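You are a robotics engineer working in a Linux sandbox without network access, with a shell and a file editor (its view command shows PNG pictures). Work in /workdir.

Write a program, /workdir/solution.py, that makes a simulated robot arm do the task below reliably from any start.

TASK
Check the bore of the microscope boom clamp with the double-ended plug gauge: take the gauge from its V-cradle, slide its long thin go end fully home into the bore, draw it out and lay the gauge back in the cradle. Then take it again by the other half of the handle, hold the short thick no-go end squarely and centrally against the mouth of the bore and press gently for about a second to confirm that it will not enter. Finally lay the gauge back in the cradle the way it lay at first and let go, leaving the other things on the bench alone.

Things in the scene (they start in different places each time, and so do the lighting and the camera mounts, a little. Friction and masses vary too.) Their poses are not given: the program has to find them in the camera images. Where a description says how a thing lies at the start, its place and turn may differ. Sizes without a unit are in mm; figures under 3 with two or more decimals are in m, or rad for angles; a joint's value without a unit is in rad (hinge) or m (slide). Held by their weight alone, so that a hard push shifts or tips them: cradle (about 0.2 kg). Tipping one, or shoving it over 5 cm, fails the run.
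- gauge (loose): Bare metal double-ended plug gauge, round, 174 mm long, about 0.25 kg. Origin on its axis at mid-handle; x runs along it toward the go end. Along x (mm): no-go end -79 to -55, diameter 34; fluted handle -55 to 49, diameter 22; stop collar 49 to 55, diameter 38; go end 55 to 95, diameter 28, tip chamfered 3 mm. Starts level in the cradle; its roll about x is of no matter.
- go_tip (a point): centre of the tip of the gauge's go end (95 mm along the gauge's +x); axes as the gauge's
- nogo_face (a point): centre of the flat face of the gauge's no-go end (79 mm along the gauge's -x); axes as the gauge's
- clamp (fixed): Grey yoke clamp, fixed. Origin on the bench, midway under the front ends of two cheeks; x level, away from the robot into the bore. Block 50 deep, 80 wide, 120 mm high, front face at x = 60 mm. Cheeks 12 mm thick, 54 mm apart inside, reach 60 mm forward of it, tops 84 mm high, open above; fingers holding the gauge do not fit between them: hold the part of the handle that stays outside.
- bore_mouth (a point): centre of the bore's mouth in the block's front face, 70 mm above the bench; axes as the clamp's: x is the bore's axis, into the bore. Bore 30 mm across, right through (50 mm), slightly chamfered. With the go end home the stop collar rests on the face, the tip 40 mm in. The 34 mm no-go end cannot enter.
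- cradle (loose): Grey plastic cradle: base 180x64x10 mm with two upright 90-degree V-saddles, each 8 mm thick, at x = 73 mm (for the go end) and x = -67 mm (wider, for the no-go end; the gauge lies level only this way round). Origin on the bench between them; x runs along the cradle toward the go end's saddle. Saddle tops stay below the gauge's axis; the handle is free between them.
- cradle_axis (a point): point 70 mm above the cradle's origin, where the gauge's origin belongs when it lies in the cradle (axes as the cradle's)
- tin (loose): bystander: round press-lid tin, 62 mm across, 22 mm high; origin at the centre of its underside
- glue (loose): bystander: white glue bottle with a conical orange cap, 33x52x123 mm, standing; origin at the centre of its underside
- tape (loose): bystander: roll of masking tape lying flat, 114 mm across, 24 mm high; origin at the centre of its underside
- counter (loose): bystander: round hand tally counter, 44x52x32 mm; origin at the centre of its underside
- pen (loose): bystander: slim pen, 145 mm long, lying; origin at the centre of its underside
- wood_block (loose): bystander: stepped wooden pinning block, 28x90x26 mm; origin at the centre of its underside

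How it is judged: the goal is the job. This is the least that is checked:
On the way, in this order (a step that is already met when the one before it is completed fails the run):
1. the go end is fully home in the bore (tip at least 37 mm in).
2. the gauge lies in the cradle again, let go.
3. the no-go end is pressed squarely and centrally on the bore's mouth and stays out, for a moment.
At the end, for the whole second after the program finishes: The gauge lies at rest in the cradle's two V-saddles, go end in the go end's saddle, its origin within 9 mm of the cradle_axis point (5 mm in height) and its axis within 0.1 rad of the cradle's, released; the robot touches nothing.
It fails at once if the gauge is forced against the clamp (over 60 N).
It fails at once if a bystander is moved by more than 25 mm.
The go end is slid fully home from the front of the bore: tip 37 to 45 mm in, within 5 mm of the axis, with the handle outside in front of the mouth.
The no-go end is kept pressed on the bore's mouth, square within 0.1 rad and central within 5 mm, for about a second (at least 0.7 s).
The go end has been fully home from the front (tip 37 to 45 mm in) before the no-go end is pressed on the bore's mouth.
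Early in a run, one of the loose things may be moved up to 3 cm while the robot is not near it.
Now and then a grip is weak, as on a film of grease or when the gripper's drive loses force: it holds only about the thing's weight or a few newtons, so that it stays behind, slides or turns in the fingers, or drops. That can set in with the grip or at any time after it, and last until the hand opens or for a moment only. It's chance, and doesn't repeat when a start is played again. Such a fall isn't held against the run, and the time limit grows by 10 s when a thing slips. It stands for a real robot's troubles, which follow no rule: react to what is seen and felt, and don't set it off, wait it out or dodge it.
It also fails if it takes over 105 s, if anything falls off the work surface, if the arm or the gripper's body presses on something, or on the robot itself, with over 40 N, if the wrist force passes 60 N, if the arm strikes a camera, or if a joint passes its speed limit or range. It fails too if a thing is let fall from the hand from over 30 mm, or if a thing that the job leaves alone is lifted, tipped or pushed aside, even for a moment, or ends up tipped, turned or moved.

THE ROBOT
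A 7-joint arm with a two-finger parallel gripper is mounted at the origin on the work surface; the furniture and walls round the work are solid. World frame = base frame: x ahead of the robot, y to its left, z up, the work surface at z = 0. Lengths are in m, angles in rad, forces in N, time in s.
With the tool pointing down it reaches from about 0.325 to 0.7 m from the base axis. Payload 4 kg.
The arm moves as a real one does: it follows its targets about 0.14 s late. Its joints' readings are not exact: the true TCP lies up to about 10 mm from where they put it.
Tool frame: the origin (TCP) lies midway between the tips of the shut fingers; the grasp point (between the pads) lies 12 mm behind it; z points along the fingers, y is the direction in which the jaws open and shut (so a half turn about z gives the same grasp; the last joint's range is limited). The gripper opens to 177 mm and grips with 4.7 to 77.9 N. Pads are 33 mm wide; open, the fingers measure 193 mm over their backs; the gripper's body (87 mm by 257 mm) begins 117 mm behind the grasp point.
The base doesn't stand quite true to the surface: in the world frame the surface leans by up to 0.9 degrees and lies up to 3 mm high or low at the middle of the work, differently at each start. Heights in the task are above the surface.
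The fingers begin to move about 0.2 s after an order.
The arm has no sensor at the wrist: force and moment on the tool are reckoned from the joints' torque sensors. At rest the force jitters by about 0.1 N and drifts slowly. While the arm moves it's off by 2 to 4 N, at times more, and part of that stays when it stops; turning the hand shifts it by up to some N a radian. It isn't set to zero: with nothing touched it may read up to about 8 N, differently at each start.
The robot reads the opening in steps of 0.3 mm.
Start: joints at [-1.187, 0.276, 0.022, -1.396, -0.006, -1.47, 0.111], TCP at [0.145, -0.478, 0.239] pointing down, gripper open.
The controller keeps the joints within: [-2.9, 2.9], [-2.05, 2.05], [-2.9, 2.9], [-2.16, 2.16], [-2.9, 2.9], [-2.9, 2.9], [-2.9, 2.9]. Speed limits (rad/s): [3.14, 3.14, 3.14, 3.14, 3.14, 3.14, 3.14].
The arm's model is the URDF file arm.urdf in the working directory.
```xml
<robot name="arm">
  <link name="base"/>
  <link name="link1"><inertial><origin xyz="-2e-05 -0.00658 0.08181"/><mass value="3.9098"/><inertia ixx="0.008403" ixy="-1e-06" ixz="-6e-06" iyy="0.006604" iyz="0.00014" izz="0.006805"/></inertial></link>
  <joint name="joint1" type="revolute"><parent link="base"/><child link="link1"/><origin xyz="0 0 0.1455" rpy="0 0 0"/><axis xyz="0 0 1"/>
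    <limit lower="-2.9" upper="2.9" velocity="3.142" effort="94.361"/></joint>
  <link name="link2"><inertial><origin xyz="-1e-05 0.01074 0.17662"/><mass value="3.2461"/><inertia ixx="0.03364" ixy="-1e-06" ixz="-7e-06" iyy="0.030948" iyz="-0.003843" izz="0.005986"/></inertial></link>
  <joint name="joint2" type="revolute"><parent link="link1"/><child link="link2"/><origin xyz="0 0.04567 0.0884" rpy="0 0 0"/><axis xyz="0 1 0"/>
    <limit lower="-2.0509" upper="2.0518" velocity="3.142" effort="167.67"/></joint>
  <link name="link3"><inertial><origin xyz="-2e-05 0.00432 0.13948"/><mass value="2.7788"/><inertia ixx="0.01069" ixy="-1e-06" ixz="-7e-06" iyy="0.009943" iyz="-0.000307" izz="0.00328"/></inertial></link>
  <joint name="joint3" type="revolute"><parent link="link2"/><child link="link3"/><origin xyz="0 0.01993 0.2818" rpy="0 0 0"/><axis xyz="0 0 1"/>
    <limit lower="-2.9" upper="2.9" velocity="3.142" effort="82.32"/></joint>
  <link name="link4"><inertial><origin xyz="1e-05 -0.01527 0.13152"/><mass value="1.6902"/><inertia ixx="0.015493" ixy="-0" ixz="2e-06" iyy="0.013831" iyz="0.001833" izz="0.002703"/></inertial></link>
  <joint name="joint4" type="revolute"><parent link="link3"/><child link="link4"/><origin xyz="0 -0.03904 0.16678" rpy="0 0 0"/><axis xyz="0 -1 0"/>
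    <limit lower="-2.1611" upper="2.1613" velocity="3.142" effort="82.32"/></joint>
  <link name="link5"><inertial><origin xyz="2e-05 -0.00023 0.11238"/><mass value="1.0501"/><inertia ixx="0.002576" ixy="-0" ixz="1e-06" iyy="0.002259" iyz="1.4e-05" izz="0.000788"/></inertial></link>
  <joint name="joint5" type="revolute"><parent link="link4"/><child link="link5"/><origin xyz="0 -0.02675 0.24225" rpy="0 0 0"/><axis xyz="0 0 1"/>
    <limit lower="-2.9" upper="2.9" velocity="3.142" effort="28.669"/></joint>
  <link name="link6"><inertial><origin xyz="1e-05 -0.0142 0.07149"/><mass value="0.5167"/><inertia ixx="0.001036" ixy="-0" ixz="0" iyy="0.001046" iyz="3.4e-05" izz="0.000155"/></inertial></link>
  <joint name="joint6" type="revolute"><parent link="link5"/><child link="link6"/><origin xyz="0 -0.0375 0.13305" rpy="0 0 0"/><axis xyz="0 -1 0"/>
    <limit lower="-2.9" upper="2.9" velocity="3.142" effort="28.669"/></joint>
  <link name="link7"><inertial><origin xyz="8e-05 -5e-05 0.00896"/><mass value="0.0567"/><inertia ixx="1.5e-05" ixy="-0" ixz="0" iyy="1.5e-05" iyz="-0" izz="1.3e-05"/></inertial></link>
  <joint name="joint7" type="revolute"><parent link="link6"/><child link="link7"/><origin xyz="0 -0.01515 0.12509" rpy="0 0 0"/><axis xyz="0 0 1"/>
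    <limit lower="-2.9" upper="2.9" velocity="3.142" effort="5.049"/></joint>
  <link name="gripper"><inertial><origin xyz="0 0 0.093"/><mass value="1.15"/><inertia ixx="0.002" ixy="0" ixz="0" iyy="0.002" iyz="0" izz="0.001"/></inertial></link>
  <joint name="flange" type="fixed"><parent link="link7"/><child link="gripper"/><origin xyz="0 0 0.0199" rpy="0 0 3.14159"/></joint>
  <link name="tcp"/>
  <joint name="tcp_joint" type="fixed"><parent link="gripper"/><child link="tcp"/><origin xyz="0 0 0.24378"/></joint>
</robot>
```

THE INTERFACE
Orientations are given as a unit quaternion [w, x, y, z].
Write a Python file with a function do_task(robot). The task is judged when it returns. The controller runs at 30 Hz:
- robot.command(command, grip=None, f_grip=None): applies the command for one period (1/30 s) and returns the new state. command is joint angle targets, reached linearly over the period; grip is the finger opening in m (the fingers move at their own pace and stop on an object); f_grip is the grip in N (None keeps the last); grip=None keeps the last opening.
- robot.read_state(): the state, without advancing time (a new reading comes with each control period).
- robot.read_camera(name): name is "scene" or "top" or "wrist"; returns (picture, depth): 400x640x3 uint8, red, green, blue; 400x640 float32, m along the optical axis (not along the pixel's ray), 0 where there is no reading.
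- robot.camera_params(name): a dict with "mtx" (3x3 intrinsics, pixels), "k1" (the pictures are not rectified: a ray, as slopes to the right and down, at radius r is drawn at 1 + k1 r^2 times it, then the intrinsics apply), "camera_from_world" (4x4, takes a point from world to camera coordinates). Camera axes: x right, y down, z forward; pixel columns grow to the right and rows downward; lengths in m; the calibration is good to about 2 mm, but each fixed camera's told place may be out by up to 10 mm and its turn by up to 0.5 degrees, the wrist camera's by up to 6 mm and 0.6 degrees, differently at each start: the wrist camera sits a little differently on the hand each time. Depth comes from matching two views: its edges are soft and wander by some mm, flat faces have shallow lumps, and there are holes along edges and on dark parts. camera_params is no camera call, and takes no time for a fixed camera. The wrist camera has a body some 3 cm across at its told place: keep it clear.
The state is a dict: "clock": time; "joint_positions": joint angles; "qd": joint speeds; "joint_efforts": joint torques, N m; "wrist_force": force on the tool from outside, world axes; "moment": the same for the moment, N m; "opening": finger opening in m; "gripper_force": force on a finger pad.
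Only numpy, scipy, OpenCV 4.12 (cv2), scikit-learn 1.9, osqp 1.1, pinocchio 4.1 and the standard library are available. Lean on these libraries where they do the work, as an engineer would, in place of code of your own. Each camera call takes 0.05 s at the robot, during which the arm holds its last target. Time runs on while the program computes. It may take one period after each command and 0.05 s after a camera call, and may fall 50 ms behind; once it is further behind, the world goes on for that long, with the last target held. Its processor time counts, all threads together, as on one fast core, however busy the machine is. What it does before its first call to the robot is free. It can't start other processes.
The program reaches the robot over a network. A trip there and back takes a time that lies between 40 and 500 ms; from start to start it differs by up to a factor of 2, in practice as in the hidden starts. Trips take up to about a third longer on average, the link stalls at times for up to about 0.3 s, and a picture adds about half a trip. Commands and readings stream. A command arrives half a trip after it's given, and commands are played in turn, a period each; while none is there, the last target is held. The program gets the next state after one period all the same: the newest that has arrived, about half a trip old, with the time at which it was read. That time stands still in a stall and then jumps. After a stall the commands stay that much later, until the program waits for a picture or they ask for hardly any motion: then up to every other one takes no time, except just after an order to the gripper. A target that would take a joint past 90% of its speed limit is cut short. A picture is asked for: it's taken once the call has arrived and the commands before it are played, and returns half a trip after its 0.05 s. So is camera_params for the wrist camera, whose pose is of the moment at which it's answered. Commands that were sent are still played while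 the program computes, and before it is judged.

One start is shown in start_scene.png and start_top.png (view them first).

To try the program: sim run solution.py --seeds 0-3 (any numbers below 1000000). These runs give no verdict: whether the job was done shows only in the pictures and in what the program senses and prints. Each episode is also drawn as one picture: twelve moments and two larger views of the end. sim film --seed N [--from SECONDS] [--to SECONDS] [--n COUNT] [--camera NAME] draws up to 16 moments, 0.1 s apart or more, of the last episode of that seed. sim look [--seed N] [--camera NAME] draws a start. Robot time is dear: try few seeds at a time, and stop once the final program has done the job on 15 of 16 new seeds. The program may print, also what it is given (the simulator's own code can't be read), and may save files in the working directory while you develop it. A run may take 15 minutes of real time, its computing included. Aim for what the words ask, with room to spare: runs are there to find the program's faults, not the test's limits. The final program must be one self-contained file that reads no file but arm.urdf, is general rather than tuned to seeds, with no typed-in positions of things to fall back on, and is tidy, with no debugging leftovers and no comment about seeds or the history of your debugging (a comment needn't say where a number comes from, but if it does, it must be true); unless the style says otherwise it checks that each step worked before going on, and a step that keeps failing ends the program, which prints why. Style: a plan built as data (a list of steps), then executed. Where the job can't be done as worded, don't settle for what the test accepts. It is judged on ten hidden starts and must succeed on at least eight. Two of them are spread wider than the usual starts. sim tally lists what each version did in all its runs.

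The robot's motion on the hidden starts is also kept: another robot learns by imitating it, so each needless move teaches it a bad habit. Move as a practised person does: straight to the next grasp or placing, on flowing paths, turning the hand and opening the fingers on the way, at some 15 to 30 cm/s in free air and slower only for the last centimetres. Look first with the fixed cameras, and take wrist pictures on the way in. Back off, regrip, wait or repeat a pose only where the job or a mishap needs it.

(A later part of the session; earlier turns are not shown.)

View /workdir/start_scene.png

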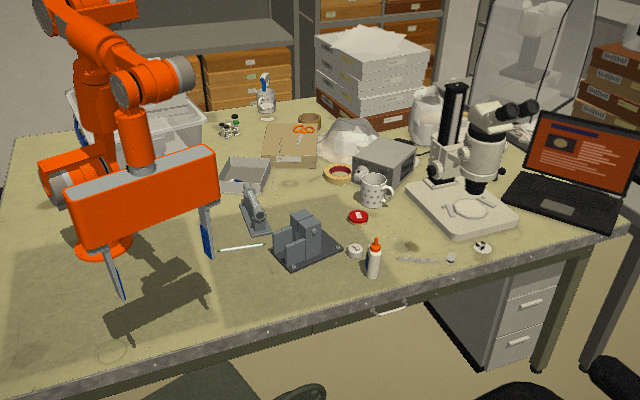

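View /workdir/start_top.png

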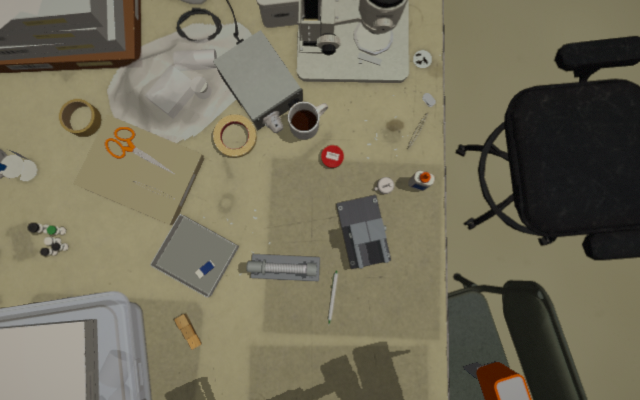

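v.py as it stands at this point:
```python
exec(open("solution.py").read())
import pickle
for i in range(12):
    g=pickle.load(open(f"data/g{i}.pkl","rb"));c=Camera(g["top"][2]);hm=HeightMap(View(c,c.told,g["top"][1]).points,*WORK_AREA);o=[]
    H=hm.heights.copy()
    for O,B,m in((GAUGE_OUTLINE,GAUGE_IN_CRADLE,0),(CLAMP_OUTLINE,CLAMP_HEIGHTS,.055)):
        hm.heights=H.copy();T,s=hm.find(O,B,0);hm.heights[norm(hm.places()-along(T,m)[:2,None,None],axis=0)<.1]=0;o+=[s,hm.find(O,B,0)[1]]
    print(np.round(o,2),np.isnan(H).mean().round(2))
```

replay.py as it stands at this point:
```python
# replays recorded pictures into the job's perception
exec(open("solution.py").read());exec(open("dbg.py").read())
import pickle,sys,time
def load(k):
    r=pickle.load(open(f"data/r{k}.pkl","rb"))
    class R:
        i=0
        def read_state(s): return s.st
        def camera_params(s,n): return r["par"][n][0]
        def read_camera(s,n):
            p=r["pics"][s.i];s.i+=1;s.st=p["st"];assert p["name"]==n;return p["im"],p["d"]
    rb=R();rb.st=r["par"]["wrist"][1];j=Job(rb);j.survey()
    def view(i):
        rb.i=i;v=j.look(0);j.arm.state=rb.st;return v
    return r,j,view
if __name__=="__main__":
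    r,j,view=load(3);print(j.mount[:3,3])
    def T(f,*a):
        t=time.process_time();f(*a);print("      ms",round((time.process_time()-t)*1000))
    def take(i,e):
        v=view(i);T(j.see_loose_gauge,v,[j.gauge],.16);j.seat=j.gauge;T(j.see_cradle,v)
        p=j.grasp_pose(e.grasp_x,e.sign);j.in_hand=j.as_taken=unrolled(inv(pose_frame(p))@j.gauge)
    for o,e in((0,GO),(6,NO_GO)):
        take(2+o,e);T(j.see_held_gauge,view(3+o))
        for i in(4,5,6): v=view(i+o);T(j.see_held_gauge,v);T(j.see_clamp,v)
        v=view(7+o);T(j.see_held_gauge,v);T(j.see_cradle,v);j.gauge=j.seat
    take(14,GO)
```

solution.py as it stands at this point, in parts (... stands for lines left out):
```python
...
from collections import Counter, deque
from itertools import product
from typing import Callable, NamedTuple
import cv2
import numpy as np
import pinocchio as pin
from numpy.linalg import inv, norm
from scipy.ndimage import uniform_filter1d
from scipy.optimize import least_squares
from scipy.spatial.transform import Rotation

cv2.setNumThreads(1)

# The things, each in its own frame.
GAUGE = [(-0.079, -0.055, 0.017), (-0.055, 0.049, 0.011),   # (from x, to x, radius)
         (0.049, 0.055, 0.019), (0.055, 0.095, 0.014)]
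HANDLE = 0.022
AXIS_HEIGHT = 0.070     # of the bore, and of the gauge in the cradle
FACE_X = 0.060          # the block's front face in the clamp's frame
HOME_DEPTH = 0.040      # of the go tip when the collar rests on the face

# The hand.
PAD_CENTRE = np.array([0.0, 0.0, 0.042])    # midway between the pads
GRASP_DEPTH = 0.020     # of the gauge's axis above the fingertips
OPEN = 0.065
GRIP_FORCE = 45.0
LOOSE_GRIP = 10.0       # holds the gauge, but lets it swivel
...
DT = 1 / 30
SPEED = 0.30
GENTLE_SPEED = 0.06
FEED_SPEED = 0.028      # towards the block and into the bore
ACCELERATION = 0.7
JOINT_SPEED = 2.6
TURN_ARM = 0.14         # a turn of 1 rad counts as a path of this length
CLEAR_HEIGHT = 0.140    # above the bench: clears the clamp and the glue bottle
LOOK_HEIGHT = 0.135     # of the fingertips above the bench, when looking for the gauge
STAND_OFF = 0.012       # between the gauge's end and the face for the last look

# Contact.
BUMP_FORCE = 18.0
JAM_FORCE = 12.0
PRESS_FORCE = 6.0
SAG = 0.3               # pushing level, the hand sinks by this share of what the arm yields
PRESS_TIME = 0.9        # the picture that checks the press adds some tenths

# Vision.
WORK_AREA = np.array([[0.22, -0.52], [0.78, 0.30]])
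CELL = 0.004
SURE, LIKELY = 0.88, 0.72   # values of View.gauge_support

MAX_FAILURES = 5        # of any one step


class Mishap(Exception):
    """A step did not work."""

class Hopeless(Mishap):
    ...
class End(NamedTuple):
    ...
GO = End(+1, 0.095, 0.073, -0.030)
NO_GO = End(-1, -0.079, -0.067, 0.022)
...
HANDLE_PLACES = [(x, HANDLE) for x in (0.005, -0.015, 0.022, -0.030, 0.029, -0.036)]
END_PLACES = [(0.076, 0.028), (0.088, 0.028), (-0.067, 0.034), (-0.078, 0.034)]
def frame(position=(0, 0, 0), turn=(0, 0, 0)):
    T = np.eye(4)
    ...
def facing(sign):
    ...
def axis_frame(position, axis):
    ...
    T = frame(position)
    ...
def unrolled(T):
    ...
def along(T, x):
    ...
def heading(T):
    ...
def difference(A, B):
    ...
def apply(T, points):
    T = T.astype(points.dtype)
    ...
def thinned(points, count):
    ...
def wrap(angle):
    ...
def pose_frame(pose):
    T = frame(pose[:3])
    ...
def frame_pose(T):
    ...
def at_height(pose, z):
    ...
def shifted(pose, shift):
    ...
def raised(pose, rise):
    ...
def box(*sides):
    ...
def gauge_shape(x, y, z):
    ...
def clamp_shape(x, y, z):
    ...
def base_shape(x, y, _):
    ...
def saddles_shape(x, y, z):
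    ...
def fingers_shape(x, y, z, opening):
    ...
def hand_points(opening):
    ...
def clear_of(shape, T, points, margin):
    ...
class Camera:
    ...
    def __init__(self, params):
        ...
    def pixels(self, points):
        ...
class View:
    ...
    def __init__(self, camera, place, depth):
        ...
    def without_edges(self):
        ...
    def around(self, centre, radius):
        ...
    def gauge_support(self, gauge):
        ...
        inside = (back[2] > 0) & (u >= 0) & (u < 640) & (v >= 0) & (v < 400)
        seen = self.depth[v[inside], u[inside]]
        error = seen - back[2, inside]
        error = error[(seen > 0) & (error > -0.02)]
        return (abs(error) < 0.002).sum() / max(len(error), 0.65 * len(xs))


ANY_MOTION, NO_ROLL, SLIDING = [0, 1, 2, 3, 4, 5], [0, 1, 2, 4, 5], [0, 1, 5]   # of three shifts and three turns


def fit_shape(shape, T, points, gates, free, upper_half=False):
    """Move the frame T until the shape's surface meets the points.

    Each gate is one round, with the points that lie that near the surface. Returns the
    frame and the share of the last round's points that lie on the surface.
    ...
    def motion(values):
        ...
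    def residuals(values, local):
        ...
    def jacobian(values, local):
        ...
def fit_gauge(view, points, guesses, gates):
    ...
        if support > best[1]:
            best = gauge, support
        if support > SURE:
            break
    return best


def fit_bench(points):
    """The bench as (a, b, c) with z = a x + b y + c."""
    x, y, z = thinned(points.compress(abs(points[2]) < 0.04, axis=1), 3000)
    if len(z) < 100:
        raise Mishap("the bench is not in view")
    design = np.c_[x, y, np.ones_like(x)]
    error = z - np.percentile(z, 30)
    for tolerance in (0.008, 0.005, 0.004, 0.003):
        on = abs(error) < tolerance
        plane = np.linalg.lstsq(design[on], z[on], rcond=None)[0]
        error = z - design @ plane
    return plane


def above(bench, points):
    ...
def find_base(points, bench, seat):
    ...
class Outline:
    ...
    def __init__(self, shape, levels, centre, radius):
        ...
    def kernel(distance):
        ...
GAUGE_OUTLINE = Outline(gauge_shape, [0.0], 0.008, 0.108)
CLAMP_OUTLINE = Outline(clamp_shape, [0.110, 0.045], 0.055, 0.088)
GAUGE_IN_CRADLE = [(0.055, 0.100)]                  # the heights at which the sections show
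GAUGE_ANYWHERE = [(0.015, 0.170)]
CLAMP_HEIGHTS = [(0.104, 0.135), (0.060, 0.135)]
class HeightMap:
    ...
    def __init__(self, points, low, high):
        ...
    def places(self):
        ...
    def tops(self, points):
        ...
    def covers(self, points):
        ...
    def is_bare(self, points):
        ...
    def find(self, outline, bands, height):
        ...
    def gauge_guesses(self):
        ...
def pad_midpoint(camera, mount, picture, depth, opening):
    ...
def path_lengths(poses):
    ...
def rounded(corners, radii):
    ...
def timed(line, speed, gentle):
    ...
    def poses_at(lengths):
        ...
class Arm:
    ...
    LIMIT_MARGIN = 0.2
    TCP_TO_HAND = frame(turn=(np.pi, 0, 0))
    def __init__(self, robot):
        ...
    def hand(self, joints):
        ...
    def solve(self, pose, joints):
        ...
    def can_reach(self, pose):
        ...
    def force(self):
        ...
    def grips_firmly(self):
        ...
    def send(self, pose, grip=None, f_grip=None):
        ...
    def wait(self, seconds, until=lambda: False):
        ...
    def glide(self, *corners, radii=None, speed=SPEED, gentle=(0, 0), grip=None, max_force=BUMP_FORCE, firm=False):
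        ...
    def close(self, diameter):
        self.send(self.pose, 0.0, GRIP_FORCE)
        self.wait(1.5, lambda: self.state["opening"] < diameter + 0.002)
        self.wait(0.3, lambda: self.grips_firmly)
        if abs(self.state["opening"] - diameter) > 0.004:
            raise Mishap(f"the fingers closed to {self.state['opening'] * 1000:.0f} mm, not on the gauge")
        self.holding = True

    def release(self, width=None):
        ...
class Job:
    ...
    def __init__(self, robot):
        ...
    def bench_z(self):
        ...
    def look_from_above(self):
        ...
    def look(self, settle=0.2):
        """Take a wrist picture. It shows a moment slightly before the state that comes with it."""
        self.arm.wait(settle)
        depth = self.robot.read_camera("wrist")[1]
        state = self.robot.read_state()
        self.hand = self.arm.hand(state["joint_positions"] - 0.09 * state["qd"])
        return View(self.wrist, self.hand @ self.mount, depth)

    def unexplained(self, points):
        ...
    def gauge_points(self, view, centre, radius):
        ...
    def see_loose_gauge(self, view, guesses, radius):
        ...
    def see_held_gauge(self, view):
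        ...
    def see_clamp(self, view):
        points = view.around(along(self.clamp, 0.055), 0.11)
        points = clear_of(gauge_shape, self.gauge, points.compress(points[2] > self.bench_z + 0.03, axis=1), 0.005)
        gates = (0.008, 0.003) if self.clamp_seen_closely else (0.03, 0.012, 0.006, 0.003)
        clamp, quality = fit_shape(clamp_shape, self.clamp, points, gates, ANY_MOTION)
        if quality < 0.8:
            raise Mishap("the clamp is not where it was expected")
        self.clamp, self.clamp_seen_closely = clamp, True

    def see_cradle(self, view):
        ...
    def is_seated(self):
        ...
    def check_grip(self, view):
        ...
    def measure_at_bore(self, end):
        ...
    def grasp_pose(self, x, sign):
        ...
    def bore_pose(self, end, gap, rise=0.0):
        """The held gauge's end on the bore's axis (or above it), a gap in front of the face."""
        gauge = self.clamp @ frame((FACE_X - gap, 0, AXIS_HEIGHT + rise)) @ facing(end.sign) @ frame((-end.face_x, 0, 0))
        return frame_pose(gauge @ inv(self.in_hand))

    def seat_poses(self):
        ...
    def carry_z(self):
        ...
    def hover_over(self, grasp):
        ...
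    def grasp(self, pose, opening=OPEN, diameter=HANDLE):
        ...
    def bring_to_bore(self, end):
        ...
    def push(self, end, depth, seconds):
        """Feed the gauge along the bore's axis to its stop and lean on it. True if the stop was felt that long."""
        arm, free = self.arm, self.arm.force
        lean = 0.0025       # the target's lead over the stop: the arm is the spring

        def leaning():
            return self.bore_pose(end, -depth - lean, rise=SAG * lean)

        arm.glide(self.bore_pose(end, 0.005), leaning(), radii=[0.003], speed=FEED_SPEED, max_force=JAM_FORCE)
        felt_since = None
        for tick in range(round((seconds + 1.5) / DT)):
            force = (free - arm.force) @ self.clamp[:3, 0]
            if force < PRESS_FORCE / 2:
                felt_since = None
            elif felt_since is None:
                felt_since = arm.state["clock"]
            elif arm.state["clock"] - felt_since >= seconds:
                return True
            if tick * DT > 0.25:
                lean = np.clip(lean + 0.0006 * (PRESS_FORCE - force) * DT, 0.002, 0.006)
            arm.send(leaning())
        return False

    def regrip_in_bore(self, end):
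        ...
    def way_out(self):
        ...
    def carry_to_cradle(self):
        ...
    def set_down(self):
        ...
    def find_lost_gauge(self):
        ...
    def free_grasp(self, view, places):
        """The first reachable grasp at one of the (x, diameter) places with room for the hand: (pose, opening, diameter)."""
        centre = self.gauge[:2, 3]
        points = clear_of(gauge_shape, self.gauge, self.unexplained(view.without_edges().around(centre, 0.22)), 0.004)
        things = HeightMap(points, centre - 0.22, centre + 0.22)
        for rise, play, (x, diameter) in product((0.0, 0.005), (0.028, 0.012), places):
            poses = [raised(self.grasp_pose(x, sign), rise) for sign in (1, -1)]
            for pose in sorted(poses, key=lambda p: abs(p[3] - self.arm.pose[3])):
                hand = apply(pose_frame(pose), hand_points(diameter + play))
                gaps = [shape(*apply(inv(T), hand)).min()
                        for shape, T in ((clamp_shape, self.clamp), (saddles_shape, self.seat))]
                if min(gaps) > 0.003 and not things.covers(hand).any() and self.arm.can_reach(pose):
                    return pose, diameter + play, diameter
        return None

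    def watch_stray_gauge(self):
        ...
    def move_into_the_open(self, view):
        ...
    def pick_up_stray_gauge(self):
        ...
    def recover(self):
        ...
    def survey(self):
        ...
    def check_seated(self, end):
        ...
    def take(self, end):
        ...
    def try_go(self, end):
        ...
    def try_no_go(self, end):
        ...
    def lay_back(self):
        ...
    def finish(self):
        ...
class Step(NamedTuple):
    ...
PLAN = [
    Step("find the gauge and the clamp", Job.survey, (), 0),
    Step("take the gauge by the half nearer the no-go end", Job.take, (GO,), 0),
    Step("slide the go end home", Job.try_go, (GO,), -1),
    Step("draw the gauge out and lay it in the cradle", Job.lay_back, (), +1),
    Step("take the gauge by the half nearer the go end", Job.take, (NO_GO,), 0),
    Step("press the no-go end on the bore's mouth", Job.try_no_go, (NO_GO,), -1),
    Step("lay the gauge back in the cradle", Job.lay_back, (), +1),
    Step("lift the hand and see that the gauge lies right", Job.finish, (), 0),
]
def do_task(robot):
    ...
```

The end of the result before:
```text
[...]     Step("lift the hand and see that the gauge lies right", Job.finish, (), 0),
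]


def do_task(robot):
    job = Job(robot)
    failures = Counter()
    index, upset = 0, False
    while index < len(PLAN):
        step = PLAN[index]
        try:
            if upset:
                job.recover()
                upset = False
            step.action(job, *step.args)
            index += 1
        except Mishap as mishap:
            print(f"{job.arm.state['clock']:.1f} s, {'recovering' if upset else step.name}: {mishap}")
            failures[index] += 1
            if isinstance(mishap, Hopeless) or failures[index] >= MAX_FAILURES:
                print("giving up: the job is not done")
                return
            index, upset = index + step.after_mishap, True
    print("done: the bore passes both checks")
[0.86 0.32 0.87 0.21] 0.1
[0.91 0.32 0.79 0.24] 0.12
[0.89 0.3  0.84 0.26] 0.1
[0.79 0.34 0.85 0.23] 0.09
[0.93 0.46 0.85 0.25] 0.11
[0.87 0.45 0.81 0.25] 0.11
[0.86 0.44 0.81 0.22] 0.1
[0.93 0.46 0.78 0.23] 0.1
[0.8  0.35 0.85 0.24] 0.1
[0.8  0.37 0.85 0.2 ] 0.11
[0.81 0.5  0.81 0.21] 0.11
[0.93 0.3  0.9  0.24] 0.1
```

```bash
cd /workdir; python - <<'E'
s=open("solution.py").read()
def rep(a,b):
    global s
    assert s.count(a)==1,a
    s=s.replace(a,b)
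rep('''        gauge = self.clamp @ frame((FACE_X - gap, 0, AXIS_HEIGHT + rise)) @ facing(end.sign) @ frame((-end.face_x, 0, 0))
        return frame_pose(gauge @ inv(self.in_hand))''','''        face = self.clamp @ frame((FACE_X - gap, 0, AXIS_HEIGHT + rise)) @ facing(end.sign)
        return frame_pose(face @ frame((-end.face_x, 0, 0)) @ inv(self.in_hand))''')
rep('"""The first reachable grasp at one of the (x, diameter) places with room for the hand: (pose, opening, diameter)."""','"""The first grasp at one of the places that is in reach and has room, as (pose, opening, diameter)."""')
rep("PRESS_FORCE = 6.0","PRESS_FORCE = 8.0")
rep("lean = 0.0025  ","lean = 0.0032  ")
rep("* DT, 0.002, 0.006)","* DT, 0.0025, 0.006)")
rep("self.wait(0.3, lambda: self.grips_firmly)","self.wait(0.5, lambda: self.grips_firmly)")
rep("0.09 * state","PICTURE_AGE * state")
rep('''"""Take a wrist picture. It shows a moment slightly before the state that comes with it."""''','''"""Take a wrist picture, once the arm has had time to catch up with its target."""''')
rep("CELL = 0.004\n","CELL = 0.004\nPICTURE_AGE = 0.09      # s by which a picture is older than the state that comes with it\n")
rep("HANDLE = 0.022\n","HANDLE = 0.022          # its diameter\n")
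open("solution.py","w").write(s)
E
grep -oE "^ *(def|class) \w+" solution.py | sort | uniq -d; wc -l solution.py; sed -n '1,/^# -* the job/p' solution.py | sed -n '20,110p;395,470p;505,625p'
```

```text
    def __init__
1082 solution.py
from scipy.ndimage import uniform_filter1d
from scipy.optimize import least_squares
from scipy.spatial.transform import Rotation

cv2.setNumThreads(1)

# The things, each in its own frame.
GAUGE = [(-0.079, -0.055, 0.017), (-0.055, 0.049, 0.011),   # (from x, to x, radius)
         (0.049, 0.055, 0.019), (0.055, 0.095, 0.014)]
HANDLE = 0.022          # its diameter
AXIS_HEIGHT = 0.070     # of the bore, and of the gauge in the cradle
FACE_X = 0.060          # the block's front face in the clamp's frame
HOME_DEPTH = 0.040      # of the go tip when the collar rests on the face

# The hand.
PAD_CENTRE = np.array([0.0, 0.0, 0.042])    # midway between the pads
GRASP_DEPTH = 0.020     # of the gauge's axis above the fingertips
OPEN = 0.065
GRIP_FORCE = 45.0
LOOSE_GRIP = 10.0       # holds the gauge, but lets it swivel

# Motion.
DT = 1 / 30
SPEED = 0.30
GENTLE_SPEED = 0.06
FEED_SPEED = 0.028      # towards the block and into the bore
ACCELERATION = 0.7
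JOINT_SPEED = 2.6
TURN_ARM = 0.14         # a turn of 1 rad counts as a path of this length
CLEAR_HEIGHT = 0.140    # above the bench: clears the clamp and the glue bottle
LOOK_HEIGHT = 0.135     # of the fingertips above the bench, when looking for the gauge
STAND_OFF = 0.012       # between the gauge's end and the face for the last look

# Contact.
BUMP_FORCE = 18.0
JAM_FORCE = 12.0
PRESS_FORCE = 8.0
SAG = 0.3               # pushing level, the hand sinks by this share of what the arm yields
PRESS_TIME = 0.9        # the picture that checks the press adds some tenths

# Vision.
WORK_AREA = np.array([[0.22, -0.52], [0.78, 0.30]])
CELL = 0.004
PICTURE_AGE = 0.09      # s by which a picture is older than the state that comes with it
SURE, LIKELY = 0.88, 0.72   # values of View.gauge_support

MAX_FAILURES = 5        # of any one step


class Mishap(Exception):
    """A step did not work."""


class Hopeless(Mishap):
    """Trying again will not help."""


class End(NamedTuple):
    """One end of the gauge, and how the gauge is held to use it."""
    sign: int           # +1 if it lies along the gauge's +x
    face_x: float
    saddle_x: float     # where it rests in the cradle
    grasp_x: float      # where on the handle the fingers go


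GO = End(+1, 0.095, 0.073, -0.030)
NO_GO = End(-1, -0.079, -0.067, 0.022)

# Where a fallen gauge may be taken, as (x, diameter), best first.
HANDLE_PLACES = [(x, HANDLE) for x in (0.005, -0.015, 0.022, -0.030, 0.029, -0.036)]
END_PLACES = [(0.076, 0.028), (0.088, 0.028), (-0.067, 0.034), (-0.078, 0.034)]


# ---------------------------------------------------------------- geometry

def frame(position=(0, 0, 0), turn=(0, 0, 0)):
    T = np.eye(4)
    T[:3, :3] = pin.exp3(np.array(turn, float))
    T[:3, 3] = position
    return T


def facing(sign):
    return frame(turn=(0, 0, 0 if sign > 0 else np.pi))


def axis_frame(position, axis):
    """The frame with x along the axis and y level."""
    x = axis / norm(axis)
    y = np.array([-x[1], x[0], 0]) / norm(x[:2])
    T = frame(position)
        cells = ((points[:2] - low[:, None]) / CELL).astype(int)
        np.fmax.at(self.heights, tuple(cells), np.float32(above(self.bench, points)))

    def places(self):
        """The x and y of every cell."""
        return self.corner[:, None, None] + (np.indices(self.heights.shape) + 0.5) * CELL

    def tops(self, points):
        cells = ((points[:2] - self.corner[:, None]) / CELL).astype(int)
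        return self.heights[tuple(np.clip(cells, 0, np.array(self.heights.shape)[:, None] - 1))]

    def covers(self, points):
        """Which of the points lie beneath the top of something that stands on the bench."""
        return self.tops(points) > np.maximum(above(self.bench, points) - 0.002, 0.005)

    def is_bare(self, points):
        """Whether most of these places are seen, and nothing but bench is seen at them."""
        tops = self.tops(points)
        return np.isfinite(tops).mean() > 0.7 and not (abs(tops) > 0.005).any()

    def find(self, outline, bands, height):
        """The outline's best match, as a frame at a height above the bench, and its score (1 at best)."""
        masks = [np.float32((((self.heights > low) & (self.heights < high)) - 0.5) * np.isfinite(self.heights))
                 for low, high in bands]
        matches = []
        for yaw, kernels in outline.filters.items():
            scores = sum(cv2.filter2D(mask, -1, kernel, borderType=cv2.BORDER_CONSTANT)
                         for mask, kernel in zip(masks, kernels)) / len(masks)
            matches.append((scores.max(), scores.argmax(), yaw))
        score, cell, yaw = max(matches)
        x, y = self.places().reshape(2, -1)[:, cell]
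        return frame((x, y, self.bench @ (x, y, 1) + height), (0, 0, yaw)) @ frame((-outline.centre, 0, 0)), score

    def gauge_guesses(self):
        """Frames for the most gauge-like ridge, sloping as it does, one each way round."""
        flat, _ = self.find(GAUGE_OUTLINE, GAUGE_ANYWHERE, 0.0)
        x, y, _ = apply(inv(flat), np.r_[self.places().reshape(2, -1), np.zeros((1, self.heights.size))])
        z = self.heights.ravel()
        ridge = (abs(x - GAUGE_OUTLINE.centre) < 0.07) & (abs(y) < 0.008) & (z > GAUGE_ANYWHERE[0][0])
        if ridge.sum() < 20:
            return []
        slope, top = np.polyfit(x[ridge] - GAUGE_OUTLINE.centre, z[ridge], 1)
        middle = flat @ frame((GAUGE_OUTLINE.centre, 0, top - 0.012), (0, -np.arctan(slope), 0))
        return [middle @ facing(sign) @ frame((-GAUGE_OUTLINE.centre, 0, 0)) for sign in (1, -1)]


def pad_midpoint(camera, mount, picture, depth, opening):
    """Where the point between the two blue pads appears in the hand's frame."""
    rays = (np.float32(mount[:3, :3]) @ camera.rays.reshape(3, -1)).reshape(camera.rays.shape)
    x, y, z = rays * depth + np.float32(mount[:3, 3, None, None])
    red, green, blue = cv2.split(cv2.GaussianBlur(np.float32(picture), (0, 0), 0.7))
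    blueness = blue - (red + green) / 2
    centres = []
    for side in (-1, 1):
        finger = (depth > 0) & (abs(y - side * opening / 2) < 0.012) & (abs(x) < 0.03)
        pad, bare = finger & (abs(z - PAD_CENTRE[2]) < 0.02), finger & (abs(z - 0.102) < 0.012)
        if min(pad.sum(), bare.sum()) < 50:
            raise Mishap("the wrist camera does not see the finger pads")
        mask = np.uint8(blueness > (np.median(blueness[pad]) + np.median(blueness[bare])) / 2)
        _, labels = cv2.connectedComponents(cv2.morphologyEx(mask, cv2.MORPH_CLOSE, np.ones((3, 3))))
        mask = labels == np.bincount(labels[pad & (labels > 0)]).argmax()
        u, v = cv2.convexHull(cv2.findNonZero(np.uint8(mask)))[:, 0].T
        face = np.median(y[pad & mask])
        rim = mount[:3, 3:] + rays[:, v, u] * (face - mount[1, 3]) / rays[1, v, u]
        m = cv2.moments(np.float32(rim[::2].T))
        centres.append([m["m10"] / m["m00"], face, m["m01"] / m["m00"]])
    return np.mean(centres, axis=0)


# ------------------------------------------------------------------ motion

def path_lengths(poses):
    steps = np.diff(poses, axis=0) * np.repeat([1, TURN_ARM], 3)
    return np.r_[0, np.cumsum(norm(steps, axis=1))]


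class Arm:
    """Cartesian commands, the gripper and the force readings."""

    LIMIT_MARGIN = 0.2
    TCP_TO_HAND = frame(turn=(np.pi, 0, 0))

    def __init__(self, robot):
        self.model = pin.buildModelFromUrdf("arm.urdf")
        self.data = self.model.createData()
        self.tcp = self.model.getFrameId("tcp")
        self.robot = robot
        self.state = robot.read_state()
        self.joints = np.array(self.state["joint_positions"])
        self.swivel = self.joints[2]
        self.pose = frame_pose(self.hand(self.joints))
        self.forces = deque([self.state["wrist_force"]], maxlen=3)
        self.holding = False

    def hand(self, joints):
        pin.framesForwardKinematics(self.model, self.data, np.array(joints))
        return self.data.oMf[self.tcp].homogeneous @ self.TCP_TO_HAND

    def solve(self, pose, joints):
        """Joint angles for a pose. The elbow swivels only to keep another joint off its limit."""
        goal, joints, limits = pose_frame(pose), joints.copy(), self.model.upperPositionLimit
        for _ in range(30):
            T = self.hand(joints)
            error = np.r_[goal[:3, 3] - T[:3, 3], pin.log3(goal[:3, :3] @ T[:3, :3].T)]
            J = pin.computeFrameJacobian(self.model, self.data, joints, self.tcp, pin.LOCAL_WORLD_ALIGNED)
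            excess = joints - np.clip(joints, self.LIMIT_MARGIN - limits, limits - self.LIMIT_MARGIN)
            rows = np.vstack([3000 * J, 30 * np.diag(excess), np.eye(7)[2]])
            step = np.linalg.lstsq(rows, np.r_[3000 * error, -15 * excess ** 2, self.swivel - joints[2]])[0]
            joints += step * min(1, 0.3 / (norm(step) + 1e-12))
            if norm(step) < 1e-3:
                break
        if norm(error) > 0.002 or np.any(abs(joints) > limits - 0.015):
            raise Mishap(f"the pose {pose.round(2)} is out of reach")
        return joints

    def can_reach(self, pose):
        joints = self.joints
        try:
            for between in np.linspace(self.pose, pose, 8):
                joints = self.solve(between, joints)
        except Mishap:
            return False
        return True

    @property
    def force(self):
        return np.mean(self.forces, axis=0)

    @property
    def grips_firmly(self):
        return self.state["gripper_force"] > GRIP_FORCE / 2

    def send(self, pose, grip=None, f_grip=None):
        """Command a pose: for one period, or for more if a joint would be too fast."""
        joints = self.solve(pose, self.joints)
        periods = int(abs(joints - self.joints).max() / (JOINT_SPEED * DT)) + 1
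        for between in np.linspace(self.joints, joints, periods + 1)[1:]:
            self.state = self.robot.command(between, grip, f_grip)
            self.forces.append(self.state["wrist_force"])
        self.joints, self.pose = joints, np.array(pose)
        if self.holding and self.state["opening"] < 0.015:
            self.holding = False
            raise Mishap("the gauge has left the fingers")

    def wait(self, seconds, until=lambda: False):
        for _ in range(round(seconds / DT)):
            if until():
                return
            self.send(self.pose)

    def glide(self, *corners, radii=None, speed=SPEED, gentle=(0, 0), grip=None, max_force=BUMP_FORCE, firm=False):
        """Move through the corners in one sweep. Stop on a bump, or if a grip that must be firm fades."""
        line = rounded(np.array([self.pose, *corners]), radii or [0.045] * (len(corners) - 1))
        usual = self.force
        for pose in timed(line, speed, gentle):
            self.send(pose, grip)
            if norm(self.force - usual) > max_force:
                for back in np.linspace(pose, frame_pose(self.hand(self.state["joint_positions"])), 6)[1:]:
                    self.send(back)
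                raise Mishap("the hand met something in its way")
            if firm and not self.grips_firmly:
                raise Mishap("the grip has lost its force")
            usual += 0.02 * (self.force - usual)

    def close(self, diameter):
        self.send(self.pose, 0.0, GRIP_FORCE)
        self.wait(1.5, lambda: self.state["opening"] < diameter + 0.002)
        self.wait(0.5, lambda: self.grips_firmly)
        if abs(self.state["opening"] - diameter) > 0.004:
            raise Mishap(f"the fingers closed to {self.state['opening'] * 1000:.0f} mm, not on the gauge")
        self.holding = True

    def release(self, width=None):
        """Let go: open to the width, or where room may be short, just enough."""
        self.holding = False
        shut = self.state["opening"]
        self.send(self.pose, width or shut + 0.014, GRIP_FORCE)
        self.wait(1.2, lambda: self.state["opening"] > shut + 0.003)
        if self.state["opening"] < min(shut + 0.003, 0.030):
            raise Mishap("the fingers do not open")


# ----------------------------------------------------------------- the job
```

```bash
cd /workdir; sim run solution.py --seeds 100-107 | grep -v "drawn\|printed"
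```

```text
seed 100: ran (31.71 s, 0.19 s of it while the program computed)
  peaks (forces smoothed over 0.04 s; joint_speed as a share of its limit): {'wrist_N': 7.85, 'joint_speed': 0.71}
    go end home: 40.1 mm in, 0.3 mm off the axis
    no-go end stays out: 0.2 mm in, 0.7 mm off centre, 0.004 rad out of square
    gauge in the cradle: 1.1 mm and 0.001 rad from its seat
    done: the bore passes both checks
seed 101: ran (40.11 s, 0.22 s of it while the program computed)
  peaks (forces smoothed over 0.04 s; joint_speed as a share of its limit): {'wrist_N': 7.78, 'joint_speed': 0.71}
    8.2 s, slide the go end home: the grip has lost its force
    go end home: 40.0 mm in, 0.2 mm off the axis
    no-go end stays out: 0.2 mm in, 0.7 mm off centre, 0.006 rad out of square
    gauge in the cradle: 1.1 mm and 0.002 rad from its seat
    done: the bore passes both checks
seed 102: ran (42.59 s, 0.22 s of it while the program computed)
  peaks (forces smoothed over 0.04 s; joint_speed as a share of its limit): {'wrist_N': 11.2, 'joint_speed': 0.7}
    6.0 s, take the gauge by the half nearer the no-go end: the gauge has slipped in the fingers (6 mm, 0.09 rad)
    go end home: 40.6 mm in, 0.2 mm off the axis
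    26.9 s, take the gauge by the half nearer the go end: the gauge has slipped in the fingers (28 mm, 0.01 rad)
    27.2 s, recovering: the gauge has left the fingers
    no-go end stays out: 0.4 mm in, 1.5 mm off centre, 0.004 rad out of square
    gauge in the cradle: 0.9 mm and 0.005 rad from its seat
    done: the bore passes both checks
seed 103: ran (33.86 s, 0.22 s of it while the program computed)
  peaks (forces smoothed over 0.04 s; joint_speed as a share of its limit): {'wrist_N': 6.55, 'joint_speed': 0.7}
    go end home: 40.1 mm in, 0.2 mm off the axis
    no-go end stays out: 0.2 mm in, 0.9 mm off centre, 0.010 rad out of square
    gauge in the cradle: 0.5 mm and 0.004 rad from its seat
    done: the bore passes both checks
seed 104: ran (34.44 s, 0.18 s of it while the program computed)
  peaks (forces smoothed over 0.04 s; joint_speed as a share of its limit): {'wrist_N': 7.45, 'joint_speed': 0.71}
    go end home: 40.0 mm in, 1.3 mm off the axis
    no-go end stays out: -0.2 mm in, 2.2 mm off centre, 0.005 rad out of square
    gauge in the cradle: 0.3 mm and 0.003 rad from its seat
    done: the bore passes both checks
seed 105: ran (36.73 s, 0.22 s of it while the program computed)
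  peaks (forces smoothed over 0.04 s; joint_speed as a share of its limit): {'wrist_N': 8.28, 'joint_speed': 0.71}
    go end home: 40.4 mm in, 0.2 mm off the axis
    no-go end stays out: 0.2 mm in, 2.1 mm off centre, 0.005 rad out of square
    gauge in the cradle: 0.7 mm and 0.001 rad from its seat
    done: the bore passes both checks
seed 106: ran (35.51 s, 0.21 s of it while the program computed)
  peaks (forces smoothed over 0.04 s; joint_speed as a share of its limit): {'wrist_N': 7.94, 'joint_speed': 0.71}
    go end home: 40.1 mm in, 0.1 mm off the axis
    no-go end stays out: -0.2 mm in, 1.2 mm off centre, 0.003 rad out of square
    gauge in the cradle: 1.0 mm and 0.002 rad from its seat
    done: the bore passes both checks
seed 107: ran (38.93 s, 0.21 s of it while the program computed)
  peaks (forces smoothed over 0.04 s; joint_speed as a share of its limit): {'wrist_N': 7.38, 'joint_speed': 0.71}
    6.0 s, take the gauge by the half nearer the no-go end: the gauge has slipped in the fingers (3 mm, 0.08 rad)
    go end home: 40.1 mm in, 0.6 mm off the axis
    no-go end stays out: -0.0 mm in, 1.5 mm off centre, 0.006 rad out of square
    gauge in the cradle: 1.2 mm and 0.001 rad from its seat
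    done: the bore passes both checks
8 run
```

```bash
cd /workdir; sim run solution.py --seeds 108-115 | grep -v "printed"; sim tally | tail -3
```

```text
seed 108: ran (32.97 s, 0.22 s of it while the program computed)
  peaks (forces smoothed over 0.04 s; joint_speed as a share of its limit): {'wrist_N': 7.47, 'joint_speed': 0.7}
    go end home: 39.5 mm in, 1.1 mm off the axis
    no-go end stays out: -0.6 mm in, 1.2 mm off centre, 0.007 rad out of square
    gauge in the cradle: 0.6 mm and 0.002 rad from its seat
    done: the bore passes both checks
seed 109: ran (34.47 s, 0.19 s of it while the program computed)
  peaks (forces smoothed over 0.04 s; joint_speed as a share of its limit): {'wrist_N': 6.55, 'joint_speed': 0.7}
    go end home: 40.4 mm in, 0.3 mm off the axis
    no-go end stays out: 0.4 mm in, 0.5 mm off centre, 0.002 rad out of square
    gauge in the cradle: 0.3 mm and 0.000 rad from its seat
    done: the bore passes both checks
seed 110: ran (34.33 s, 0.21 s of it while the program computed)
  peaks (forces smoothed over 0.04 s; joint_speed as a share of its limit): {'wrist_N': 6.92, 'joint_speed': 0.7}
    go end home: 40.0 mm in, 0.6 mm off the axis
    no-go end stays out: -0.4 mm in, 1.0 mm off centre, 0.006 rad out of square
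    gauge in the cradle: 0.8 mm and 0.007 rad from its seat
    done: the bore passes both checks
seed 111: ran (34.49 s, 0.2 s of it while the program computed)
  peaks (forces smoothed over 0.04 s; joint_speed as a share of its limit): {'wrist_N': 7.15, 'joint_speed': 0.7}
    go end home: 40.1 mm in, 1.0 mm off the axis
    no-go end stays out: 0.2 mm in, 0.6 mm off centre, 0.008 rad out of square
    gauge in the cradle: 0.6 mm and 0.002 rad from its seat
    done: the bore passes both checks
seed 112: ran (35.49 s, 0.23 s of it while the program computed)
  peaks (forces smoothed over 0.04 s; joint_speed as a share of its limit): {'wrist_N': 7.0, 'joint_speed': 0.7}
    go end home: 40.0 mm in, 0.5 mm off the axis
    no-go end stays out: -0.3 mm in, 0.7 mm off centre, 0.007 rad out of square
    gauge in the cradle: 1.0 mm and 0.002 rad from its seat
    done: the bore passes both checks
seed 113: ran (51.99 s, 0.21 s of it while the program computed)
  peaks (forces smoothed over 0.04 s; joint_speed as a share of its limit): {'wrist_N': 4.46, 'joint_speed': 0.37}
    9.0 s, slide the go end home: the clamp is not where it was expected
    19.4 s, slide the go end home: the clamp is not where it was expected
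    29.7 s, slide the go end home: the clamp is not where it was expected
    40.0 s, slide the go end home: the clamp is not where it was expected
    50.4 s, slide the go end home: the clamp is not where it was expected
    giving up: the job is not done
seed 114: ran (32.72 s, 0.21 s of it while the program computed)
  peaks (forces smoothed over 0.04 s; joint_speed as a share of its limit): {'wrist_N': 8.65, 'joint_speed': 0.7}
    go end home: 39.6 mm in, 0.5 mm off the axis
    no-go end stays out: -0.6 mm in, 1.0 mm off centre, 0.009 rad out of square
    gauge in the cradle: 1.3 mm and 0.005 rad from its seat
    done: the bore passes both checks
seed 115: ran (33.52 s, 0.22 s of it while the program computed)
  peaks (forces smoothed over 0.04 s; joint_speed as a share of its limit): {'wrist_N': 7.48, 'joint_speed': 0.71}
    go end home: 39.5 mm in, 0.8 mm off the axis
    no-go end stays out: -0.7 mm in, 0.9 mm off centre, 0.007 rad out of square
    gauge in the cradle: 1.6 mm and 0.004 rad from its seat
    done: the bore passes both checks
seed 108 drawn, picture: /workdir/pics/film_46_108.png
seed 109 drawn, picture: /workdir/pics/film_46_109.png
seed 110 drawn, picture: /workdir/pics/film_46_110.png
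seed 111 drawn, picture: /workdir/pics/film_46_111.png
seed 112 drawn, picture: /workdir/pics/film_46_112.png
seed 113 drawn, picture: /workdir/pics/film_46_113.png
seed 114 drawn, picture: /workdir/pics/film_46_114.png
seed 115 drawn, picture: /workdir/pics/film_46_115.png
8 run
version 15, dev12.py: 1 runs, on seeds 12; peak wrist force 6 N, highest fall 26 mm, largest shift of a thing to be left alone 0 mm
version 16, dev13.py: 1 runs, on seeds 13; peak wrist force 6 N, highest fall 76 mm, largest shift of a thing to be left alone 54 mm
version 17, solution.py as it stands: 16 runs, on seeds 100-115; peak wrist force 11 N, highest fall 0 mm, largest shift of a thing to be left alone 0 mm
```

View /workdir/pics/film_46_113.png

```bash
cd /workdir; (cat solution.py dbg.py; echo "_VERB=True;MAX_FAILURES=1"; cat rec.py) > dev.py; sim run dev.py --seeds 113-113
```

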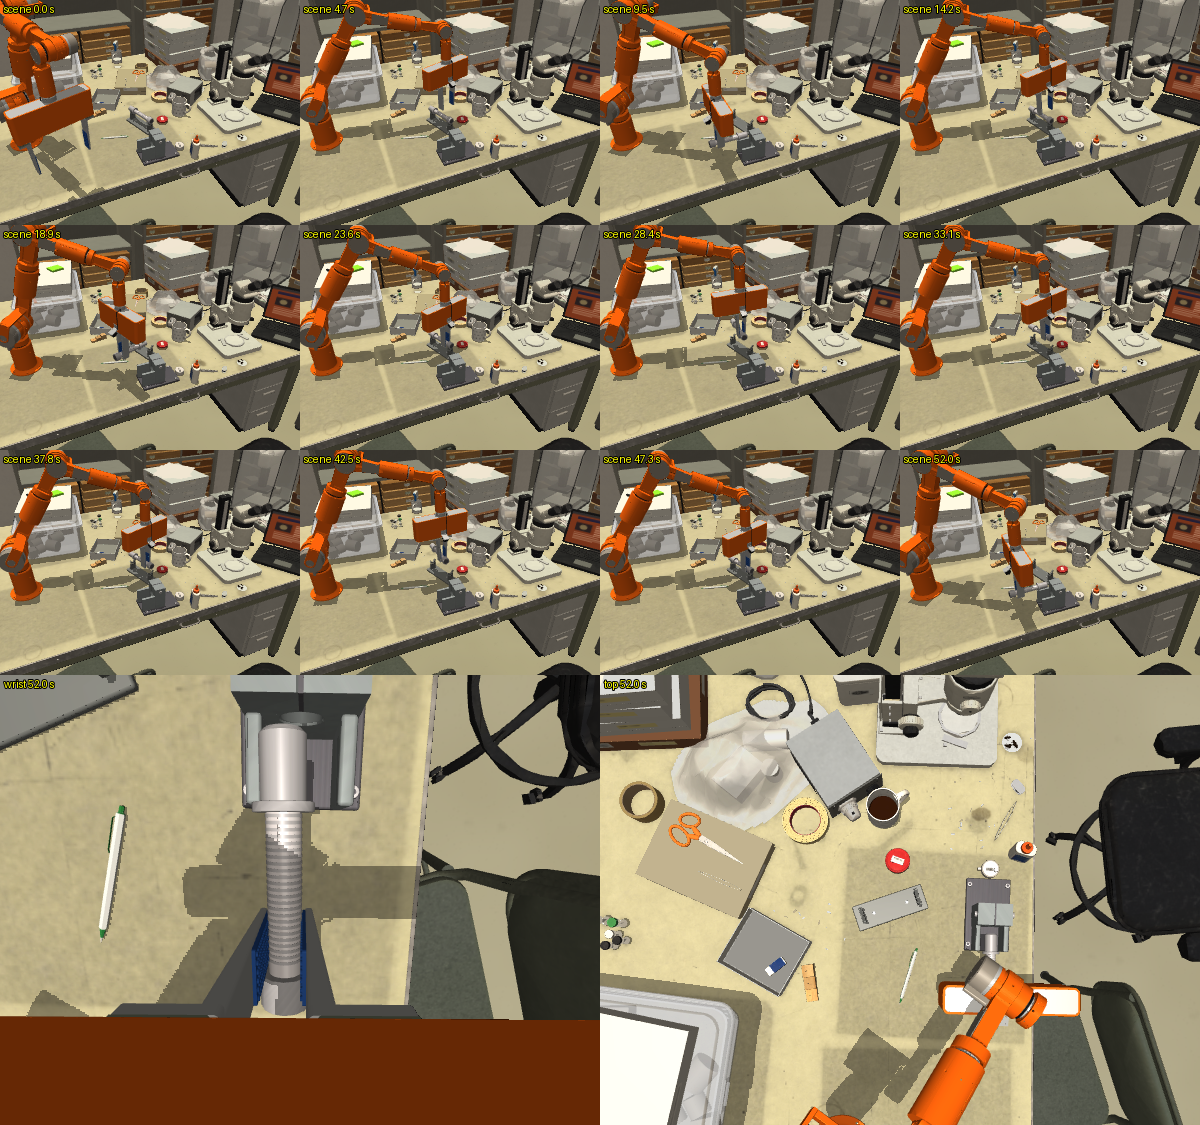

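```text
seed 113: ran (35.17 s, 0.31 s of it while the program computed)
  peaks (forces smoothed over 0.04 s; joint_speed as a share of its limit): {'wrist_N': 6.9, 'joint_speed': 0.7}
  printed:
      4.2 see_loose_gauge [ 581.4 -113.6   74.   109.6    0.1    0. ] sc=0.91 sc=0.84 sup=0.96
      4.2 see_cradle [ 581.1 -113.6   74.1  109.5    0.1   -0.4] rel [-0.1 -0.2 -0.1  0.1  0.   0.4] q=0.97
      6.5 see_held_gauge [30.4 -0.1 20.2  0.1  0.2 -0. ] sup=1.00
      9.1 see_held_gauge [30.1 -0.2 20.2  0.1  0.3  0. ] sup=0.98
      9.1 see_clamp [ 474.2 -349.3    2.9   -1.4    0.3   -0.7] q=0.96
      10.2 see_held_gauge [30.3 -0.2 20.2  0.1  0.2  0. ] sup=1.00
      10.2 see_clamp [ 474.8 -347.8    3.6   -1.3    0.4   -0.9] q=0.97
      13.2 see_held_gauge [30.5 -0.2 20.3  0.2 -0.1  0. ] sup=1.00
      13.2 see_clamp [ 475.2 -348.1    3.7   -1.1    0.    -0.7] q=0.96
    go end home: 39.9 mm in, 0.8 mm off the axis
      16.8 see_held_gauge [30.4 -0.2 20.2  0.1  0.2 -0. ] sup=0.96
      16.8 see_cradle [ 581.4 -113.1   74.2  109.9    0.1   -0.4] rel [-0.9 -0.2 45.9 -0.5  0.3  0.4] q=0.97
      20.8 see_loose_gauge [ 579.3 -112.    74.7  109.5    0.3    0. ] sup=0.96
      20.8 see_cradle [ 579.2 -111.2   74.8  109.6    0.3    0.7] rel [-0.8  0.2 -0.1 -0.2 -0.1 -0.7] q=0.95
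      23.1 see_held_gauge [  20.6   -0.4   17.7 -179.9   -2.6    0. ] sup=0.98
      26.0 see_held_gauge [  20.8   -0.2   17.7 -179.9   -2.6    0. ] sup=0.96
      26.0 see_clamp [ 475.7 -346.8    3.    -1.4    0.    -0.7] q=0.97
      28.2 see_held_gauge [  20.6   -0.2   17.7 -179.7   -2.5    0. ] sup=0.98
      28.2 see_clamp [ 475.3 -347.7    3.4   -1.4   -0.1   -0.7] q=0.96
    no-go end stays out: -0.2 mm in, 1.0 mm off centre, 0.008 rad out of square
      31.0 see_held_gauge [  20.6   -0.3   17.7 -180.    -2.6    0. ] sup=0.94
      31.0 see_cradle [ 575.6 -110.6   74.5  108.8    0.3    0.7] rel [-1.8 -3.4 49.2  0.6 -2.5 -0.7] q=0.96
      33.5 see_loose_gauge [ 575.1 -111.    75.1  108.8    0.2   -0. ] sup=0.98
      33.5 see_cradle [ 575.5 -110.9   75.1  109.1    0.3    0.7] rel [ 0.1  0.4 -0.1 -0.3 -0.1 -0.7] q=0.93
    gauge in the cradle: 0.5 mm and 0.005 rad from its seat
    done: the bore passes both checks
    saved 18
seed 113 drawn, picture: /workdir/pics/film_47_113.png
1 run
```

```bash
cd /workdir; cat > v.py <<'E'
exec(open("replay.py").read().split('if __name__')[0])
_VERB=False
rng=np.random.default_rng(1)
for k in (18,13,14,12,4,5):
    r,j,view=load(k);j.see_loose_gauge(view(2),[j.gauge],.16);j.clamp[2,3]+=j.gauge[2,3]-j.seat[2,3];j.seat=j.gauge
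    j.in_hand=j.as_taken=frame((.03,0,.02));v=view(4);j.see_held_gauge(v);C0=j.clamp;j.see_clamp(v);S=j.clamp
    print(k,"top error",_d(inv(S)@C0));bad=0;_notes.clear();ts=[]
    for n in range(80):
        D=frame((.055,0,0))@frame(rng.uniform(-1,1,3)*[.03,.03,.008],(0,0,rng.uniform(-.22,.22)))@frame((-.055,0,0))
        j.clamp=S@D;j.clamp_seen_closely=False;t=time.process_time()
        try:
            j.see_clamp(v);e=difference(S,j.clamp)
            if e[0]>.001: print("   WRONG",_d(D),_d(inv(S)@j.clamp))
        except Mishap: bad+=1;print("   fail",_d(D)) if bad<4 else 0
        ts.append(time.process_time()-t)
    print("  fails",bad,np.median(ts),max(ts))
E
python v.py
```

```text
18 top error [16.5 11.6 -0.3  1.4 -0.4  0.6]
   fail [ 1.8 16.2 -5.7 11.3  0.   0. ]
   fail [-19.6  37.4   0.3  -9.7   0.    0. ]
   fail [ 8.3  6.6  1.8 10.5  0.   0. ]
  fails 21 0.023211506500000034 0.04955950499999995
13 top error [-7.6 11.3  2.8  0.5  0.5  1.1]
   fail [-25.9 -27.1  -3.7   1.9   0.    0. ]
   fail [-24.9 -33.9  -6.6   8.4   0.    0. ]
   fail [-14.7 -38.7   4.3  11.4   0.    0. ]
  fails 4 0.023364565499999657 0.0661127800000001
14 top error [ 9.6  5.6  2.  -1.  -0.9  0.2]
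   fail [-27.2 -36.7  -7.3   9.3   0.    0. ]
  fails 1 0.024190332999999953 0.06331475899999983
12 top error [ 8.1  7.2  2.6  5.3 -0.3 -0.2]
   fail [ 27.4 -40.    5.9  11.7   0.    0. ]
   fail [-28.3 -17.7  -3.3  -4.1   0.    0. ]
  fails 2 0.023733606000000407 0.06273776499999961
4 top error [ 2.3  2.1  0.  -1.7  1.   0.1]
   WRONG [-20.5 -17.   -2.3  -7.2   0.    0. ] [  0.1 -23.   14.2  -0.1  -0.1 -18.4]
   fail [-25.7   9.6   7.4   4.7   0.    0. ]
   fail [-29.1  28.5  -7.5  -4.7   0.    0. ]
   fail [-21.5 -39.6   4.7  10.4   0.    0. ]
  fails 3 0.024394077999999375 0.06550445199999899
5 top error [11.3  8.9  1.2  0.5  0.5  0.1]
  fails 0 0.022979689999999664 0.06348408899999924
```

```bash
cd /workdir; python - <<'E'
s=open("solution.py").read()
def rep(a,b):
    global s
    assert s.count(a)==1,a
    s=s.replace(a,b)
rep('''ANY_MOTION, NO_ROLL, SLIDING = [0, 1, 2, 3, 4, 5], [0, 1, 2, 4, 5], [0, 1, 5]   # of three shifts and three turns
''','''# The motions that a fit may use, of three shifts and three turns.
ANY_MOTION, NO_ROLL, UPRIGHT, SLIDING = [0, 1, 2, 3, 4, 5], [0, 1, 2, 4, 5], [0, 1, 2, 5], [0, 1, 5]
''')
rep('''        gates = (0.008, 0.003) if self.clamp_seen_closely else (0.03, 0.012, 0.006, 0.003)
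        clamp, quality = fit_shape(clamp_shape, self.clamp, points, gates, ANY_MOTION)
        if quality < 0.8:
''','''        rough = self.clamp if self.clamp_seen_closely else find_clamp(points, self.clamp)
        clamp, quality = fit_shape(clamp_shape, rough, points, (0.008, 0.003), ANY_MOTION)
        if quality < 0.8 or clamp[2, 2] < np.cos(0.06):
''')
rep('''def fit_bench(''','''def find_clamp(points, guess):
    """The upright frame near the guess in which the clamp accounts for the most points."""
    points = thinned(points, 1500)
    starts = [guess @ frame((x, y, 0)) for x, y in product((-0.012, 0.012), (-0.022, 0, 0.022))]
    fits = [fit_shape(clamp_shape, start, points, (0.02, 0.008), UPRIGHT)[0] for start in starts]
    return max(fits, key=lambda T: (abs(clamp_shape(*apply(inv(T), points))) < 0.002).sum())


def fit_bench(''')
open("solution.py","w").write(s)
E
sed -i 's/(18,13,14,12,4,5)/(18,13,14,12,4,5,15,16,17)/' v.py; python v.py
```

```text
18 top error [16.5 11.6 -0.3  1.4 -0.4  0.6]
  fails 0 0.07824716999999981 0.18825163000000011
13 top error [-7.6 11.4  2.8  0.5  0.5  1.2]
  fails 0 0.09140559150000005 0.18570174599999945
14 top error [ 9.6  5.5  1.9 -1.  -0.9  0.2]
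  fails 0 0.07960784700000012 0.1968503840000011
12 top error [ 8.1  7.2  2.5  5.3 -0.3 -0.2]
  fails 0 0.06752497349999942 0.16138381000000024
4 top error [ 2.3  2.1  0.  -1.7  1.   0.2]
  fails 0 0.08304200199999912 0.15943709400000117
5 top error [11.2  9.   1.2  0.5  0.6  0.1]
  fails 0 0.0715097149999977 0.14371757299999643
15 top error [17.6 11.9 -0.3  2.6 -0.2  0.7]
  fails 0 0.07201384150000223 0.1585457770000005
16 top error [ 1.4 13.3 -0.4  1.9  0.6  0.4]
  fails 0 0.09385552499999861 0.1441526309999972
17 top error [ 7.8 13.2  0.2  4.8  0.1  0.2]
  fails 0 0.04731780799999896 0.14121059499999689
```

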